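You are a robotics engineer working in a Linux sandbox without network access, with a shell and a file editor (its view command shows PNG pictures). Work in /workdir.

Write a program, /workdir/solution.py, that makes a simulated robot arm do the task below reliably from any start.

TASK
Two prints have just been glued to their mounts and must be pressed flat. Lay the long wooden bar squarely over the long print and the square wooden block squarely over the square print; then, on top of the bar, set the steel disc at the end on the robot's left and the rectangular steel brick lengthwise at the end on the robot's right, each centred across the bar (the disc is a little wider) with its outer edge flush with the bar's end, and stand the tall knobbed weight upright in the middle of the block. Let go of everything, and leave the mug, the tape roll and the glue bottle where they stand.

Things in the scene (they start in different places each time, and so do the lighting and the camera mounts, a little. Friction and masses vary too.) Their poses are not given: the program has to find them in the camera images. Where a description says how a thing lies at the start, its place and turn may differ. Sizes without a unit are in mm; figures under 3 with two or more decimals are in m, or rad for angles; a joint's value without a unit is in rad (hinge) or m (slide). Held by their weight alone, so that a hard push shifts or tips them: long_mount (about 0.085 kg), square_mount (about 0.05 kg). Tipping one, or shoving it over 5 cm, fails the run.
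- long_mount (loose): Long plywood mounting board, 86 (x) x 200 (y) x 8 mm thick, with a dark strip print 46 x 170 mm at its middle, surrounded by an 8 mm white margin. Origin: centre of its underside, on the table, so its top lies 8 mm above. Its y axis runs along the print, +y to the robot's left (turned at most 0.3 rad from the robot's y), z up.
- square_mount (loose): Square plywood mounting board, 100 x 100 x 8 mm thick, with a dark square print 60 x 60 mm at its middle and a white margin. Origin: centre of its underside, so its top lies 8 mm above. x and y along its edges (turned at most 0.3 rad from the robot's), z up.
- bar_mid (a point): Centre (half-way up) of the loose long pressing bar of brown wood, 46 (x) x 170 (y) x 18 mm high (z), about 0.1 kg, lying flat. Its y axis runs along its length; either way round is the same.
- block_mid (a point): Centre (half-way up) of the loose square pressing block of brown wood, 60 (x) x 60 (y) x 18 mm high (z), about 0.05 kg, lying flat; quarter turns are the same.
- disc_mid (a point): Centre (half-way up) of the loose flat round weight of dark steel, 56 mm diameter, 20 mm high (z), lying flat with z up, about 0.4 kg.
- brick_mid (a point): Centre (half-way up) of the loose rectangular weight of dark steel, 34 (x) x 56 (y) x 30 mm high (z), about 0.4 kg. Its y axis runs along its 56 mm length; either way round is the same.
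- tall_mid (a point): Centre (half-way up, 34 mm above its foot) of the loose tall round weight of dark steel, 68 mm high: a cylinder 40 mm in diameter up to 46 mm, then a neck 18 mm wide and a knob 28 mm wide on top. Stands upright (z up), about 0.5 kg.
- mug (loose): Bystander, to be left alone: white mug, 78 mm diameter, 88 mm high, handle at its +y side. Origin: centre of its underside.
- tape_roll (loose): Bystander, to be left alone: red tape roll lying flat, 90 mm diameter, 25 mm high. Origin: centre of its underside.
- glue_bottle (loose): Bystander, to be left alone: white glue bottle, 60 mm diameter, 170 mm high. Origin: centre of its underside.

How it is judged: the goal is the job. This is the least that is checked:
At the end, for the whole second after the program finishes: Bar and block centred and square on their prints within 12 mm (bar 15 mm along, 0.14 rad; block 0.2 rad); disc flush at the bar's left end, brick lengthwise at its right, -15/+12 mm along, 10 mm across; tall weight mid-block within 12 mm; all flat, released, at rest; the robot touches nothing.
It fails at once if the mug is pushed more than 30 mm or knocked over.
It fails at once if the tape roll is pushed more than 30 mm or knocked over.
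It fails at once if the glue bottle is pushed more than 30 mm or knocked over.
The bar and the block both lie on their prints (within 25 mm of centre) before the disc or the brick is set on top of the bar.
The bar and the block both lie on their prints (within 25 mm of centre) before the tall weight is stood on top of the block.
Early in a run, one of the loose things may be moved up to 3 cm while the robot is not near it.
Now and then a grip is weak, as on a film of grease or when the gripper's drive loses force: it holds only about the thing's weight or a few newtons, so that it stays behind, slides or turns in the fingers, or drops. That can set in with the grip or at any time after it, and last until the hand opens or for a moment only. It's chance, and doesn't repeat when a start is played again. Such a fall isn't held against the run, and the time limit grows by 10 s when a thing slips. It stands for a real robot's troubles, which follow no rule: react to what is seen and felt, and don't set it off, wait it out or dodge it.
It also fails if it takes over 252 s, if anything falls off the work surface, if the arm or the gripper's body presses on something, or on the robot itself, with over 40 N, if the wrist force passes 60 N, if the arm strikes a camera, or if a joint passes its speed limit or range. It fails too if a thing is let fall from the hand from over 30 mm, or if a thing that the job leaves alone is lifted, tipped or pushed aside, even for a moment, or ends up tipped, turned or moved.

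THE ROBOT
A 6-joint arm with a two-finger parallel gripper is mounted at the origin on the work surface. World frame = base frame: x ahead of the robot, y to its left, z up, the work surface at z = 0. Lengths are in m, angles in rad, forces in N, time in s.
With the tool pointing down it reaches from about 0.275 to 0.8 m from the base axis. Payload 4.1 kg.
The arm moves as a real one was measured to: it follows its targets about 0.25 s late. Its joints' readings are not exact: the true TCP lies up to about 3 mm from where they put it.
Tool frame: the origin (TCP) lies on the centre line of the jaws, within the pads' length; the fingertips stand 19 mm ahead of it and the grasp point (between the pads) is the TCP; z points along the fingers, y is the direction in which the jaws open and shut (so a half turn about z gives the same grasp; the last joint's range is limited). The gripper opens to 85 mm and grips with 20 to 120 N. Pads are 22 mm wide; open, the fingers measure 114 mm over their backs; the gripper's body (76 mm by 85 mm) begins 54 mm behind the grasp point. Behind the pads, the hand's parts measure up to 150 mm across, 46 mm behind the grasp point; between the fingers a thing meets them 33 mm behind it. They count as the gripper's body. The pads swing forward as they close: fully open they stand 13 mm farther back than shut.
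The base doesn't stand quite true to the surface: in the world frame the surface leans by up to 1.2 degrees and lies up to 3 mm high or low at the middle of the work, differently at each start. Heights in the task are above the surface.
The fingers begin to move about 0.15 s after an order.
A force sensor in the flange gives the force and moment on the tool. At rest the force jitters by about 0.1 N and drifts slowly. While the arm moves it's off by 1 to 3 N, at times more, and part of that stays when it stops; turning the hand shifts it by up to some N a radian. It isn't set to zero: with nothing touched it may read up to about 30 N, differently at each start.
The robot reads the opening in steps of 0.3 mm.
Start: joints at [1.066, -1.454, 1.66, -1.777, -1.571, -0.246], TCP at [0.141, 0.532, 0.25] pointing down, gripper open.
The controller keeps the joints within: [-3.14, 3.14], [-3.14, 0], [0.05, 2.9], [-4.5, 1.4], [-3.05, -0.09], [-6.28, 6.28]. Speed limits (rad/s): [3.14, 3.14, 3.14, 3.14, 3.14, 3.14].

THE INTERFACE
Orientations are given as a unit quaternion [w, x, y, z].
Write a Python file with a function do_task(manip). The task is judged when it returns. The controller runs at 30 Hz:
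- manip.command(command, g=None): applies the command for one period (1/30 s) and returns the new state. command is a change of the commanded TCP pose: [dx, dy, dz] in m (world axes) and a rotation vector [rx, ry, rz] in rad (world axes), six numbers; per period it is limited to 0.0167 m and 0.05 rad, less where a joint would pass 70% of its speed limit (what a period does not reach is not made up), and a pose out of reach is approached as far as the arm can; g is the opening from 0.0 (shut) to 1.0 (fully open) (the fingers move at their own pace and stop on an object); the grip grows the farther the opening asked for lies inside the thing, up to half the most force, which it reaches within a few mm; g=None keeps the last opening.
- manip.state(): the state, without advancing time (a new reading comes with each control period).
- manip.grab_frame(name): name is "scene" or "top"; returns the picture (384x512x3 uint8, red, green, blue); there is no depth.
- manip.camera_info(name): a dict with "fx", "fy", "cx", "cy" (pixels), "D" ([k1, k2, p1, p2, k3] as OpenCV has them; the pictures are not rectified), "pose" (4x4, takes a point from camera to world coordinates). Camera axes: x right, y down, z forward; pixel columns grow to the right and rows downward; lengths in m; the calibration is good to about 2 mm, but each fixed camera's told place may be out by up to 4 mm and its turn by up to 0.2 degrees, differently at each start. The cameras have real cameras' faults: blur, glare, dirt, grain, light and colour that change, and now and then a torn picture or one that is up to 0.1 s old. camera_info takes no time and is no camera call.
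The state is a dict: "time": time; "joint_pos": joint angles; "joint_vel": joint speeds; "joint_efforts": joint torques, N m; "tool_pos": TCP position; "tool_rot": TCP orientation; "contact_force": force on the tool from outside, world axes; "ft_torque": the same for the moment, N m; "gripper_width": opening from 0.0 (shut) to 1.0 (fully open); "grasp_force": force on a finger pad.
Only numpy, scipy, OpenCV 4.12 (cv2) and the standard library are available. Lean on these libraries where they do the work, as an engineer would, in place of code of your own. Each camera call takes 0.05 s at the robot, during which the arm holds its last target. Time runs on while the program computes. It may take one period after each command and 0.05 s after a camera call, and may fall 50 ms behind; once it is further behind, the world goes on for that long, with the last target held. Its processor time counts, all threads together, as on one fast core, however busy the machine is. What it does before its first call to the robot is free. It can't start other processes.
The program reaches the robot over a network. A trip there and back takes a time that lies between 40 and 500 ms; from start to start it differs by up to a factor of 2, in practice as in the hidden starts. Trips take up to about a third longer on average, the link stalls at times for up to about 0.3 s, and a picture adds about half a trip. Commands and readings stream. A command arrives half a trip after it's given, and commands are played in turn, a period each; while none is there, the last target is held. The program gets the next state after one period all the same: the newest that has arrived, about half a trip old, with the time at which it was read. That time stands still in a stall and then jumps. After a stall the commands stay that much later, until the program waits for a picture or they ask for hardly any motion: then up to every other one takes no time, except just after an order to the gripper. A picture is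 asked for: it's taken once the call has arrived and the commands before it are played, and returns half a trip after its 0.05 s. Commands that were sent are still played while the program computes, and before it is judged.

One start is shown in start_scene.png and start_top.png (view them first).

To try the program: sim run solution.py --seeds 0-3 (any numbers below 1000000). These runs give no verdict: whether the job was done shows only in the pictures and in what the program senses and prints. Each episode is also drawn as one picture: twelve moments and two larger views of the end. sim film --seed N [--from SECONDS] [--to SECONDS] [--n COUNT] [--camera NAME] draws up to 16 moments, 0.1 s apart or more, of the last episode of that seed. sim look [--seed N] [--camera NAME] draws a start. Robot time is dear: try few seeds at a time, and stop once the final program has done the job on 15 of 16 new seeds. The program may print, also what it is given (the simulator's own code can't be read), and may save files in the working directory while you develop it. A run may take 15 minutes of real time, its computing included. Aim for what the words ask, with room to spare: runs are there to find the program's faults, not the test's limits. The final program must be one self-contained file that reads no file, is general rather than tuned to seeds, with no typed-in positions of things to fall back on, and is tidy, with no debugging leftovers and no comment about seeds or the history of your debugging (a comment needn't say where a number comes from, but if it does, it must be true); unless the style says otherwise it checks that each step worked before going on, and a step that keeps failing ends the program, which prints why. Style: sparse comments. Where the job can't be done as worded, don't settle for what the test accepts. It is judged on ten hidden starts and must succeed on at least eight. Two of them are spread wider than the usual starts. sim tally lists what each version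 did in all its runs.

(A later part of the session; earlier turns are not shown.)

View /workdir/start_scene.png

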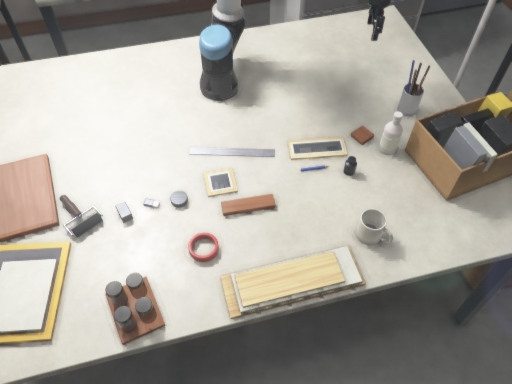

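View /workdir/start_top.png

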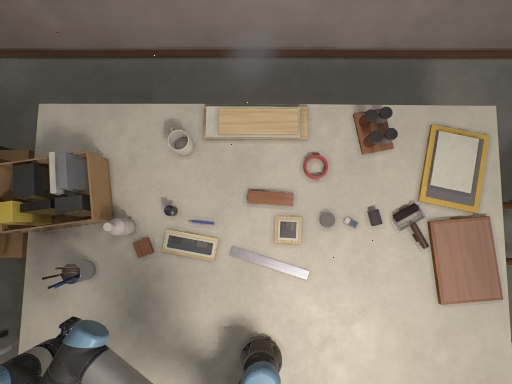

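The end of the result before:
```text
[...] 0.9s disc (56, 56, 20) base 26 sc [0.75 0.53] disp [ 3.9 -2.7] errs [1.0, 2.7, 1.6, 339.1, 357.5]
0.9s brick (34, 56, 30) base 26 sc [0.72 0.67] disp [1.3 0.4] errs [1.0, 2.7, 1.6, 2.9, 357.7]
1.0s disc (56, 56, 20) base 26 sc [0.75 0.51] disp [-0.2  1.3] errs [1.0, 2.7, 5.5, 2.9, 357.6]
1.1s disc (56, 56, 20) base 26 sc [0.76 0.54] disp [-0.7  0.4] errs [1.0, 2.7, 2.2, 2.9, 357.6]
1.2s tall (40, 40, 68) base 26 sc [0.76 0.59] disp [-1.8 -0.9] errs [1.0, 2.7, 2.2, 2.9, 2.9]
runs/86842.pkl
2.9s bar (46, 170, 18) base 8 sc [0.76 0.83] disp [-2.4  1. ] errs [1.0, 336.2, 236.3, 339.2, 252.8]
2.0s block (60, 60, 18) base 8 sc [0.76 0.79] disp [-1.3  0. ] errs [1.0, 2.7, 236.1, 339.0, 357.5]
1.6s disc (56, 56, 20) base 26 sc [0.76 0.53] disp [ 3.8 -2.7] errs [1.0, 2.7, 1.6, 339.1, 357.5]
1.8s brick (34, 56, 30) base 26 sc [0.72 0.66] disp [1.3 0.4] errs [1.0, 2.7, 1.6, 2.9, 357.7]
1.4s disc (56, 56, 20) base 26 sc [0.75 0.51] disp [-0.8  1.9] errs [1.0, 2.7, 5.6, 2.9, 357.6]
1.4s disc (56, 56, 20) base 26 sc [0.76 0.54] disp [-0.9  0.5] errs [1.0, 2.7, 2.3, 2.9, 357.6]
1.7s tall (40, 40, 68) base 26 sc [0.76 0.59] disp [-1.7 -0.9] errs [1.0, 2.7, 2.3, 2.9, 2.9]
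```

```bash
cd /workdir; cat solution.py devtail.py > dev.py; time sim run dev.py --seeds 4-7
```

```text
seed 4: ran (151.51 s, 6.6 s of it while the program computed)
  peaks (forces smoothed over 0.04 s; joint_speed as a share of its limit): {'wrist_N': 22.71, 'joint_speed': 0.42}
  printed:
     12.8 feel 11.2 3.6s
    something has moved; looking again before taking the bar
    runs/21304.pkl
     17.9 look 0.69 0.65 0.77 0.76 0.73 0.69 0.75 0.80 0.51 0.45 0.64
     23.2 pick bar [652. -56.] w 44.3/46 open 70 room 91 h 21.3 F 64 twist -0.22
     31.4 feel 1.9 5.9s
     37.5 look 0.69 0.65 0.74 0.76 0.73 0.68 0.76 0.81 0.51 0.45 0.64 | bar (46, 170, 18) d=[-2.1 -0.4] err 2.1 sc [0.75, 0.72]
     42.7 pick block [ 482. -446.] w 58.3/60 open 84 room 34 h 18.7 F 68 twist -0.85
     52.0 feel 0.9 6.0s
     57.4 look 0.69 0.65 0.74 0.59 0.73 0.68 0.75 0.81 0.51 0.45 0.64 | block (60, 60, 18) d=[-1.2  0.2] err 1.2 sc [0.67, 0.51]
     62.9 pick disc [ 459. -310.] w 53.8/56 open 80 room 47 h 19.5 F 64 twist 0.00
     74.8 feel -0.4 8.0s
     80.5 look 0.69 0.65 0.74 0.59 0.73 0.67 0.77 0.83 0.51 0.45 0.64 | disc (56, 56, 20) d=[-0.6 -0.3] err 0.7 sc [0.71, 0.62]
     85.7 pick brick [503. 328.] w 32.8/34 open 58 room 34 h 24.9 F 64 twist 1.52
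     97.0 feel 3.0 7.8s
    102.7 look 0.69 0.65 0.74 0.59 0.73 0.67 0.57 0.83 0.51 0.45 0.64 | brick (34, 56, 30) d=[-2.5  0.6] err 2.6 sc [0.59, 0.6]
    107.8 pick tall [467. 444.] w 37.3/40 open 64 room 24 h 42.7 F 63 twist -0.52
    tall: slipped out of the fingers
    114.1 look 0.69 0.65 0.74 0.59 0.73 0.67 0.57 0.83 0.51 0.45 0.64 | tall (40, 40, 68) d=[ 17.5 619.1] err 619.4 sc [0.84, 0.82]
    119.3 pick tall [466. 450.] w 38.9/40 open 64 room 20 h 42.7 F 6 twist 0.00
    tall: slipped out of the fingers
    125.0 look 0.69 0.65 0.74 0.59 0.73 0.67 0.57 0.83 0.51 0.45 0.64 | tall (40, 40, 68) d=[ 18.2 617.8] err 618.0 sc [0.83, 0.83]
    130.2 pick tall [467. 448.] w 37.3/40 open 64 room 19 h 42.7 F 63 twist 0.00
    143.5 feel 4.6 7.7s
    149.9 look 0.69 0.65 0.74 0.59 0.73 0.67 0.57 0.50 0.51 0.45 0.64 | tall (40, 40, 68) d=[-1.  -0.6] err 1.1 sc [0.43, 0.57]
    done; offsets seen (mm): {'bar': 2.1, 'block': 1.2, 'disc': 0.8, 'brick': 2.6, 'tall': 1.1}
seed 5: ran (118.04 s, 4.59 s of it while the program computed)
  peaks (forces smoothed over 0.04 s; joint_speed as a share of its limit): {'wrist_N': 23.24, 'joint_speed': 0.42}
  printed:
     13.8 feel 6.0 5.0s
     18.4 pick bar [675. -42.] w 44.3/46 open 70 room 57 h 21.3 F 64 twist -0.09
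     25.8 feel 2.5 5.2s
    runs/61841.pkl
     31.2 look 0.72 0.70 0.70 0.76 0.78 0.77 0.76 0.76 0.64 0.54 0.32 | bar (46, 170, 18) d=[-2.1 -0. ] err 2.1 sc [0.66, 0.74]
     36.7 pick block [ 606. -364.] w 58.0/60 open 84 room 34 h 18.7 F 68 twist -0.12
     46.5 feel 2.2 5.1s
     51.6 look 0.72 0.70 0.70 0.56 0.78 0.76 0.76 0.75 0.64 0.54 0.32 | block (60, 60, 18) d=[-1.6  0.1] err 1.6 sc [0.55, 0.58]
     57.2 pick disc [333. 338.] w 53.8/56 open 80 room 427 h 19.5 F 62 twist 0.00
     67.8 feel 1.2 6.4s
     73.2 look 0.72 0.70 0.70 0.56 0.78 0.67 0.76 0.75 0.64 0.54 0.32 | disc (56, 56, 20) d=[0.1 1.4] err 1.4 sc [0.7, 0.64]
     78.3 pick brick [ 400. -372.] w 32.8/34 open 58 room 44 h 24.9 F 63 twist 1.39
     89.7 feel 0.8 8.8s
     95.8 look 0.72 0.70 0.70 0.56 0.78 0.67 0.64 0.75 0.64 0.54 0.32 | brick (34, 56, 30) d=[ 1.6 -1.4] err 2.1 sc [0.69, 0.59]
    101.0 pick tall [653. 278.] w 37.3/40 open 64 room 23 h 42.7 F 61 twist 0.00
    110.8 feel 6.0 6.5s
    116.5 look 0.72 0.70 0.70 0.56 0.78 0.67 0.64 0.62 0.64 0.54 0.32 | tall (40, 40, 68) d=[-1.2 -0.1] err 1.2 sc [0.58, 0.66]
    done; offsets seen (mm): {'bar': 2.1, 'block': 1.6, 'disc': 1.5, 'brick': 2.1, 'tall': 1.2}
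seed 6: ran (117.95 s, 5.01 s of it while the program computed)
  peaks (forces smoothed over 0.04 s; joint_speed as a share of its limit): {'wrist_N': 22.62, 'joint_speed': 0.44}
  printed:
     12.1 feel 11.1 3.4s
     17.0 pick bar [582.  -0.] w 44.3/46 open 70 room 95 h 21.3 F 64 twist 0.14
     24.7 feel 3.6 5.0s
    runs/13537.pkl
     29.9 look 0.69 0.65 0.72 0.76 0.73 0.82 0.77 0.85 0.68 0.46 0.61 | bar (46, 170, 18) d=[-1.5 -0.4] err 1.6 sc [0.72, 0.71]
     35.5 pick block [485. 411.] w 58.3/60 open 84 room 12 h 18.7 F 68 twist 0.53
     45.2 feel 2.3 5.1s
     50.6 look 0.69 0.65 0.72 0.70 0.73 0.83 0.77 0.85 0.68 0.46 0.61 | block (60, 60, 18) d=[-0.4 -0.4] err 0.5 sc [0.74, 0.65]
     56.3 pick disc [ 569. -275.] w 53.5/56 open 80 room 72 h 19.5 F 65 twist 0.00
     66.3 feel 4.0 5.5s
     71.7 look 0.69 0.65 0.72 0.70 0.73 0.68 0.77 0.85 0.68 0.46 0.61 | disc (56, 56, 20) d=[-1.2 -0.2] err 1.3 sc [0.68, 0.68]
     77.1 pick brick [597. 397.] w 54.5/56 open 80 room 18 h 21.5 F 70 twist -0.39
     87.9 feel 4.2 7.1s
     93.5 look 0.69 0.65 0.72 0.70 0.73 0.68 0.63 0.85 0.68 0.46 0.61 | brick (34, 56, 30) d=[-1.8 -1. ] err 2.1 sc [0.72, 0.53]
     99.0 pick tall [ 471. -478.] w 37.6/40 open 64 room 39 h 42.7 F 62 twist 0.00
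    110.7 feel 2.8 7.7s
    116.4 look 0.69 0.65 0.72 0.70 0.73 0.68 0.63 0.67 0.68 0.46 0.61 | tall (40, 40, 68) d=[-1.  -1.1] err 1.5 sc [0.69, 0.65]
    done; offsets seen (mm): {'bar': 1.6, 'block': 0.5, 'disc': 1.3, 'brick': 2.1, 'tall': 1.6}
seed 7: ran (153.07 s, 6.54 s of it while the program computed)
  peaks (forces smoothed over 0.04 s; joint_speed as a share of its limit): {'wrist_N': 36.0, 'joint_speed': 0.41}
  printed:
     15.0 feel 7.4 5.2s
     19.8 pick bar [ 623. -108.] w 44.3/46 open 70 room 94 h 21.3 F 64 twist -0.05
    bar: slipped out of the fingers
    runs/26072.pkl
     26.3 look 0.73 0.74 0.76 0.77 0.81 0.86 0.74 0.75 0.67 0.60 0.32 | bar (46, 170, 18) d=[215.8  36.9] err 218.9 sc [0.8, 0.72]
     31.5 pick bar [ 620. -108.] w 44.3/46 open 70 room 96 h 21.3 F 64 twist -0.07
    bar: slipped out of the fingers
     37.9 look 0.73 0.74 0.76 0.77 0.81 0.86 0.79 0.75 0.67 0.60 0.32 | bar (46, 170, 18) d=[213.3  37. ] err 216.5 sc [0.81, 0.72]
     43.3 pick bar [ 618. -108.] w 44.3/46 open 70 room 98 h 21.3 F 64 twist -0.08
     51.7 feel 2.2 6.0s
     57.2 look 0.73 0.74 0.73 0.76 0.81 0.86 0.79 0.75 0.67 0.60 0.32 | bar (46, 170, 18) d=[-2.2 -0.2] err 2.2 sc [0.72, 0.74]
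     62.7 pick block [ 626. -316.] w 58.0/60 open 84 room 62 h 18.7 F 68 twist -0.50
     71.9 feel 5.4 4.2s
     78.5 look 0.73 0.74 0.73 0.60 0.81 0.86 0.79 0.75 0.67 0.60 0.32 | block (60, 60, 18) d=[-2.7  0.9] err 2.9 sc [0.62, 0.64]
     84.2 pick disc [ 431. -441.] w 53.5/56 open 80 room 29 h 19.5 F 64 twist 0.00
     93.5 feel 4.2 6.1s
     99.5 look 0.73 0.74 0.73 0.60 0.81 0.71 0.79 0.75 0.67 0.60 0.32 | disc (56, 56, 20) d=[-1.3 -0.2] err 1.3 sc [0.7, 0.71]
    105.5 pick tall [563. 399.] w 37.6/40 open 64 room 42 h 42.7 F 63 twist 0.00
    117.0 feel 1.9 8.7s
    123.3 look 0.73 0.74 0.73 0.60 0.81 0.71 0.78 0.65 0.67 0.60 0.32 | tall (40, 40, 68) d=[-1.5 -1.6] err 2.2 sc [0.56, 0.73]
    128.5 pick brick [504. 464.] w 32.8/34 open 58 room 10 h 24.9 F 64 twist -1.36
    146.0 feel -0.7 10.9s
    151.5 look 0.73 0.74 0.73 0.60 0.81 0.71 0.67 0.65 0.67 0.60 0.32 | brick (34, 56, 30) d=[-1.8 -2.1] err 2.8 sc [0.65, 0.69]
    done; offsets seen (mm): {'bar': 2.2, 'block': 2.9, 'disc': 1.3, 'brick': 2.8, 'tall': 2.2}
seed 4 drawn, picture: /workdir/pics/film_15_4.png
seed 5 drawn, picture: /workdir/pics/film_15_5.png
seed 6 drawn, picture: /workdir/pics/film_15_6.png
seed 7 drawn, picture: /workdir/pics/film_15_7.png
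4 run

real	7m33.818s
user	0m0.053s
sys	0m0.017s
```

```bash
cd /workdir; cat > lg.py <<'E'
import pickle,numpy as np,sys
np.set_printoptions(precision=1,suppress=True,linewidth=200)
d=pickle.load(open(sys.argv[1],'rb'));L=d['L'];st=int(sys.argv[2])
for a,b in zip(sys.argv[3::2],sys.argv[4::2]):
    print('--')
    for i,(c,g,s) in enumerate(L):
        if float(a)<s['time']<float(b) and i%st==0: print('%.2f'%s['time'],s['tool_pos']*1000,s['contact_force'],'w %.1f F %.1f'%(s['gripper_width']*85,s['grasp_force']))
E
python3 lg.py runs/21304.pkl 3 107.6 109.8 119.2 121; python3 lg.py runs/26072.pkl 3 19.7 22.3 31.5 33.6
python3 - <<'E'
import pickle,numpy as np,glob
np.set_printoptions(precision=1,suppress=True,linewidth=200)
for p in glob.glob('/workdir/runs/*'):
    d=pickle.load(open(p,'rb'));L=d['L'];F=np.array([l[2]['contact_force'] for l in L]);t=np.array([l[2]['time'] for l in L])
    dF=np.linalg.norm(F[20:]-F[:-20],axis=1);print(p,[(round(t[i+20],1).item(),(F[i+20]-F[i]).round().tolist()) for i in range(40,len(dF)-40) if dF[i]>14 and dF[i]==dF[i-40:i+40].max()], d['ev'][-1][3][12:]*[1000,57,57])
E
```

View /workdir/pics/film_15_7.png

```text
--
107.64 [467.5 443.7  45.2] [-9.4  2.5 -0.6] w 37.3 F 62.5
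107.75 [467.5 443.7  45.2] [-9.4  2.6  1. ] w 37.3 F 62.6
107.91 [467.5 443.7  45.2] [-9.3  2.5  1. ] w 37.3 F 62.6
108.00 [467.5 443.7  45.2] [-9.4  2.6  0.6] w 37.3 F 62.6
108.10 [467.5 443.7  45.2] [-9.2  2.5  0.8] w 37.3 F 62.6
108.20 [467.5 443.7  45.2] [-9.2  2.6  0.6] w 37.3 F 62.6
108.31 [467.5 443.7  45.2] [-9.2  2.5  0.4] w 37.3 F 62.6
108.39 [467.5 443.7  45.2] [-8.7  3.  -1.6] w 37.3 F 62.5
108.48 [467.1 443.5  45.5] [-9.8  1.9 -7. ] w 37.3 F 61.9
108.55 [467.  443.4  46.7] [-9.8  2.7 -6.7] w 37.3 F 61.8
108.55 [467.  443.4  46.7] [-9.8  2.7 -6.7] w 37.3 F 61.8
108.80 [467.2 443.5  62.5] [-9.7  2.6 -6.9] w 37.3 F 61.8
108.90 [467.3 443.5  70.2] [-10.    1.8  -6.2] w 37.3 F 61.8
109.00 [467.4 443.5  75.4] [-10.6   2.4  -6.6] w 37.3 F 61.8
109.12 [467.2 443.4  81.2] [-10.6   1.9  -7.4] w 37.3 F 61.8
109.21 [467.3 443.5  88.2] [-10.5   1.2  -6.4] w 37.3 F 61.8
109.31 [467.5 443.5  96.6] [-9.1  2.2 -6.9] w 37.3 F 61.8
109.42 [467.5 443.6 104. ] [-8.9  1.7 -6.5] w 37.3 F 61.7
109.52 [467.5 443.5 108.3] [-9.6  2.6 -5.7] w 37.9 F 47.7
109.59 [467.5 443.3 110.1] [-10.    2.6  -5.5] w 37.9 F 36.8
109.65 [467.5 442.8 111.1] [-9.4  3.  -3.5] w 36.9 F 0.0
109.75 [467.5 439.5 112.1] [-10.1   3.1  -3. ] w 21.0 F 0.0
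--
119.28 [466.3 449.6  44.9] [-9.6  3.1 -2.8] w 38.9 F 3.3
119.34 [466.3 449.6  44.9] [-9.4  3.1 -2.9] w 38.9 F 6.0
119.53 [466.3 449.6  44.9] [-9.3  3.2 -2.8] w 38.9 F 8.3
119.62 [466.3 449.6  44.9] [-9.6  3.4 -2.7] w 38.9 F 8.3
119.74 [466.3 449.6  44.9] [-9.5  3.1 -2.7] w 38.9 F 8.3
119.83 [466.3 449.6  44.9] [-9.5  3.1 -2.9] w 38.9 F 8.3
119.92 [466.3 449.6  44.9] [-9.6  3.1 -3.4] w 38.9 F 8.4
120.04 [466.2 449.6  45.1] [-9.5  2.7 -4.2] w 38.9 F 8.4
120.12 [466.2 449.6  46.2] [-9.9  2.9 -3.9] w 38.9 F 8.3
120.20 [466.2 449.6  48.5] [-9.7  3.1 -5.1] w 38.9 F 8.3
120.30 [466.2 449.6  54.3] [-9.9  3.5 -4.9] w 38.5 F 8.3
120.44 [466.4 449.7  66.6] [-10.5   2.3  -3.2] w 34.4 F 0.0
120.53 [466.5 449.7  76. ] [-8.4  2.5 -4.9] w 26.4 F 11.9
120.62 [466.6 449.7  84.8] [-9.9  2.8 -3.5] w 26.4 F 3.8
120.72 [466.7 449.8  94.9] [-9.2  3.7 -3.2] w 11.5 F 0.0
120.84 [466.8 449.7 104.4] [-8.8  2.7 -3.1] w 0.0 F 0.0
120.92 [466.8 449.7 107.9] [-9.4  3.4 -1.9] w 0.0 F 0.0
--
19.74 [ 622.7 -108.7   20.8] [ 1.7 -6.7  4.6] w 44.3 F 63.6
19.84 [ 622.7 -108.7   20.7] [ 1.5 -6.4  4.4] w 44.3 F 63.7
19.90 [ 622.4 -108.6   20.4] [ 1.6 -6.9  1.2] w 45.5 F 8.4
20.02 [ 622.4 -108.6   20.4] [ 1.2 -6.9  1.1] w 45.9 F 2.6
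20.12 [ 622.4 -108.6   20.4] [ 1.3 -7.   1.2] w 45.9 F 2.6
20.23 [ 622.4 -108.6   20.4] [ 1.4 -6.7  1.2] w 45.9 F 2.5
20.33 [ 622.4 -108.6   20.4] [ 1.5 -6.8  0.7] w 45.9 F 2.5
20.43 [ 622.4 -108.6   20.8] [ 1.5 -6.8  0.5] w 45.9 F 2.5
20.50 [ 622.3 -108.6   21.9] [ 1.8 -7.2  0.4] w 45.9 F 2.4
20.61 [ 622.3 -108.7   25.4] [ 2.3 -7.2  0.2] w 45.9 F 2.0
20.71 [ 622.3 -108.7   29.9] [ 1.1 -7.5 -0.1] w 45.5 F 2.2
20.78 [ 622.3 -108.8   33.5] [ 2.1 -6.9  1.2] w 43.6 F 0.0
20.92 [ 622.3 -108.8   37.9] [ 1.6 -6.6  0.8] w 22.6 F 0.0
21.02 [ 622.2 -108.9   39.6] [ 1.7 -6.5  0.4] w 6.7 F 0.0
21.12 [ 621.9 -108.9   40.3] [ 1.6 -7.2  0.5] w 0.0 F 0.0
21.21 [ 620.2 -109.2   40.6] [ 2.7 -7.3  1.2] w 0.0 F 0.0
21.32 [ 614.3 -110.2   40.8] [ 2.8 -7.1  0.7] w 0.0 F 0.0
21.42 [ 605.  -111.9   40.7] [ 1.5 -6.9  1.3] w 0.0 F 0.0
21.54 [ 596.3 -113.3   40.7] [ 2.  -6.7  0.5] w 0.0 F 0.0
21.64 [ 592.8 -113.9   40.7] [ 1.7 -7.   0.2] w 0.0 F 0.0
21.73 [ 591.3 -114.1   40.7] [ 2.1 -7.3  0.4] w 0.0 F 0.0
21.83 [ 590.4 -114.2   40.6] [ 2.3 -7.1  1. ] w 0.0 F 0.0
21.93 [ 590.  -114.3   40.6] [ 2.7 -6.7  0.8] w 0.0 F 0.0
22.02 [ 589.9 -114.3   40.6] [ 2.5 -6.9  0.8] w 0.0 F 0.0
22.02 [ 589.9 -114.3   40.6] [ 2.5 -6.9  0.8] w 0.0 F 0.0
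22.23 [ 589.6 -114.3   44. ] [ 1.5 -6.4  0.9] w 0.0 F 0.0
--
31.51 [ 620.2 -108.6   20.7] [ 1.8 -6.7  5.1] w 44.3 F 63.5
31.60 [ 620.  -108.5   20.4] [ 1.6 -7.1  1.9] w 45.5 F 6.1
31.73 [ 620.  -108.5   20.4] [ 1.7 -6.8  1.7] w 45.5 F 5.0
31.82 [ 620.  -108.5   20.4] [ 1.5 -6.7  1.9] w 45.5 F 5.0
31.93 [ 620.  -108.5   20.4] [ 1.6 -6.8  1.9] w 45.5 F 5.0
31.97 [ 620.  -108.5   20.4] [ 1.7 -7.   1.9] w 45.5 F 5.0
32.07 [ 620.  -108.5   20.4] [ 1.5 -6.8  1. ] w 45.5 F 4.9
32.22 [ 619.9 -108.5   21.9] [ 1.9 -7.2  0.5] w 45.5 F 4.6
32.31 [ 619.8 -108.5   25. ] [ 1.6 -6.   0.1] w 45.5 F 4.0
32.38 [ 619.8 -108.6   28.6] [ 2.1 -7.6  0.8] w 45.5 F 3.1
32.48 [ 619.9 -108.7   33.5] [ 2.1 -6.2  1.1] w 42.7 F 0.0
32.61 [ 619.9 -108.7   37.8] [ 1.3 -6.9  0.9] w 22.9 F 0.0
32.66 [ 619.8 -108.7   38.8] [ 1.8 -7.   1.2] w 15.0 F 0.0
32.71 [ 619.7 -108.7   39.5] [ 2.  -6.8  0.9] w 7.0 F 0.0
32.90 [ 617.7 -109.    40.6] [ 2.  -6.5  0.4] w 0.0 F 0.0
33.02 [ 610.6 -110.3   40.8] [ 2.4 -6.3  1.2] w 0.0 F 0.0
33.09 [ 604.3 -111.5   40.7] [ 1.5 -6.8  1.1] w 0.0 F 0.0
33.17 [ 597.4 -112.7   40.7] [ 2.  -6.5  0.8] w 0.0 F 0.0
33.33 [ 590.9 -113.7   40.7] [ 2.4 -7.2  0.5] w 0.0 F 0.0
33.38 [ 589.9 -113.9   40.6] [ 2.8 -7.1  0.3] w 0.0 F 0.0
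33.46 [ 588.8 -114.    40.6] [ 2.3 -7.   0.6] w 0.0 F 0.0
/workdir/runs/13537.pkl [(13.0, [3.0, -1.0, -19.0]), (16.8, [-8.0, 2.0, 37.0]), (25.0, [-6.0, -2.0, 25.0]), (35.2, [-9.0, -4.0, 45.0]), (45.5, [-3.0, 2.0, 22.0]), (56.1, [-3.0, 4.0, 34.0]), (66.7, [-2.0, -2.0, 20.0]), (76.9, [-6.0, -4.0, 20.0]), (88.1, [-3.0, -0.0, 22.0]), (98.8, [-1.0, 3.0, 17.0]), (111.1, [-3.0, 2.0, 22.0])] [1.4 0.2 0.3]
/workdir/runs/26072.pkl [(15.3, [-3.0, 1.0, 16.0]), (19.6, [-9.0, 4.0, 33.0]), (52.0, [-10.0, 7.0, 36.0]), (72.2, [-4.0, -3.0, 17.0]), (93.7, [-6.0, 3.0, 25.0]), (117.3, [-4.0, -2.0, 19.0]), (128.3, [-9.0, -5.0, 23.0])] [-1.1  0.6 -0.7]
/workdir/runs/61841.pkl [(14.7, [3.0, -1.0, -14.0]), (18.2, [-8.0, 2.0, 34.0]), (26.0, [-5.0, 3.0, 19.0]), (46.7, [-7.0, -1.0, 24.0]), (100.7, [-2.0, -12.0, 13.0]), (111.0, [-5.0, 0.0, 21.0])] [-2.5  1.1 -0.2]
/workdir/runs/21304.pkl [(13.0, [-4.0, 1.0, 16.0]), (31.7, [-7.0, -1.0, 25.0]), (52.3, [-2.0, 2.0, 14.0]), (97.3, [-4.0, -0.0, 19.0]), (107.6, [-4.0, -3.0, 18.0]), (119.6, [-0.0, 11.0, -16.0]), (143.8, [-3.0, 3.0, 19.0])] [1.8 0.  0.3]
/workdir/runs/86842.pkl [(26.5, [-10.0, -0.0, 35.0]), (36.5, [-7.0, -1.0, 20.0]), (57.1, [4.0, -2.0, -19.0]), (66.3, [-4.0, -8.0, 36.0]), (77.4, [-2.0, -1.0, 14.0]), (87.1, [-8.0, -3.0, 22.0]), (101.8, [-3.0, -1.0, 20.0]), (111.9, [-5.0, -2.0, 31.0]), (121.5, [-3.0, -1.0, 15.0]), (130.5, [-3.0, -2.0, 15.0]), (139.8, [-3.0, -2.0, 17.0]), (163.7, [-3.0, 2.0, 19.0])] [-1.7  0.7 -0.2]
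```

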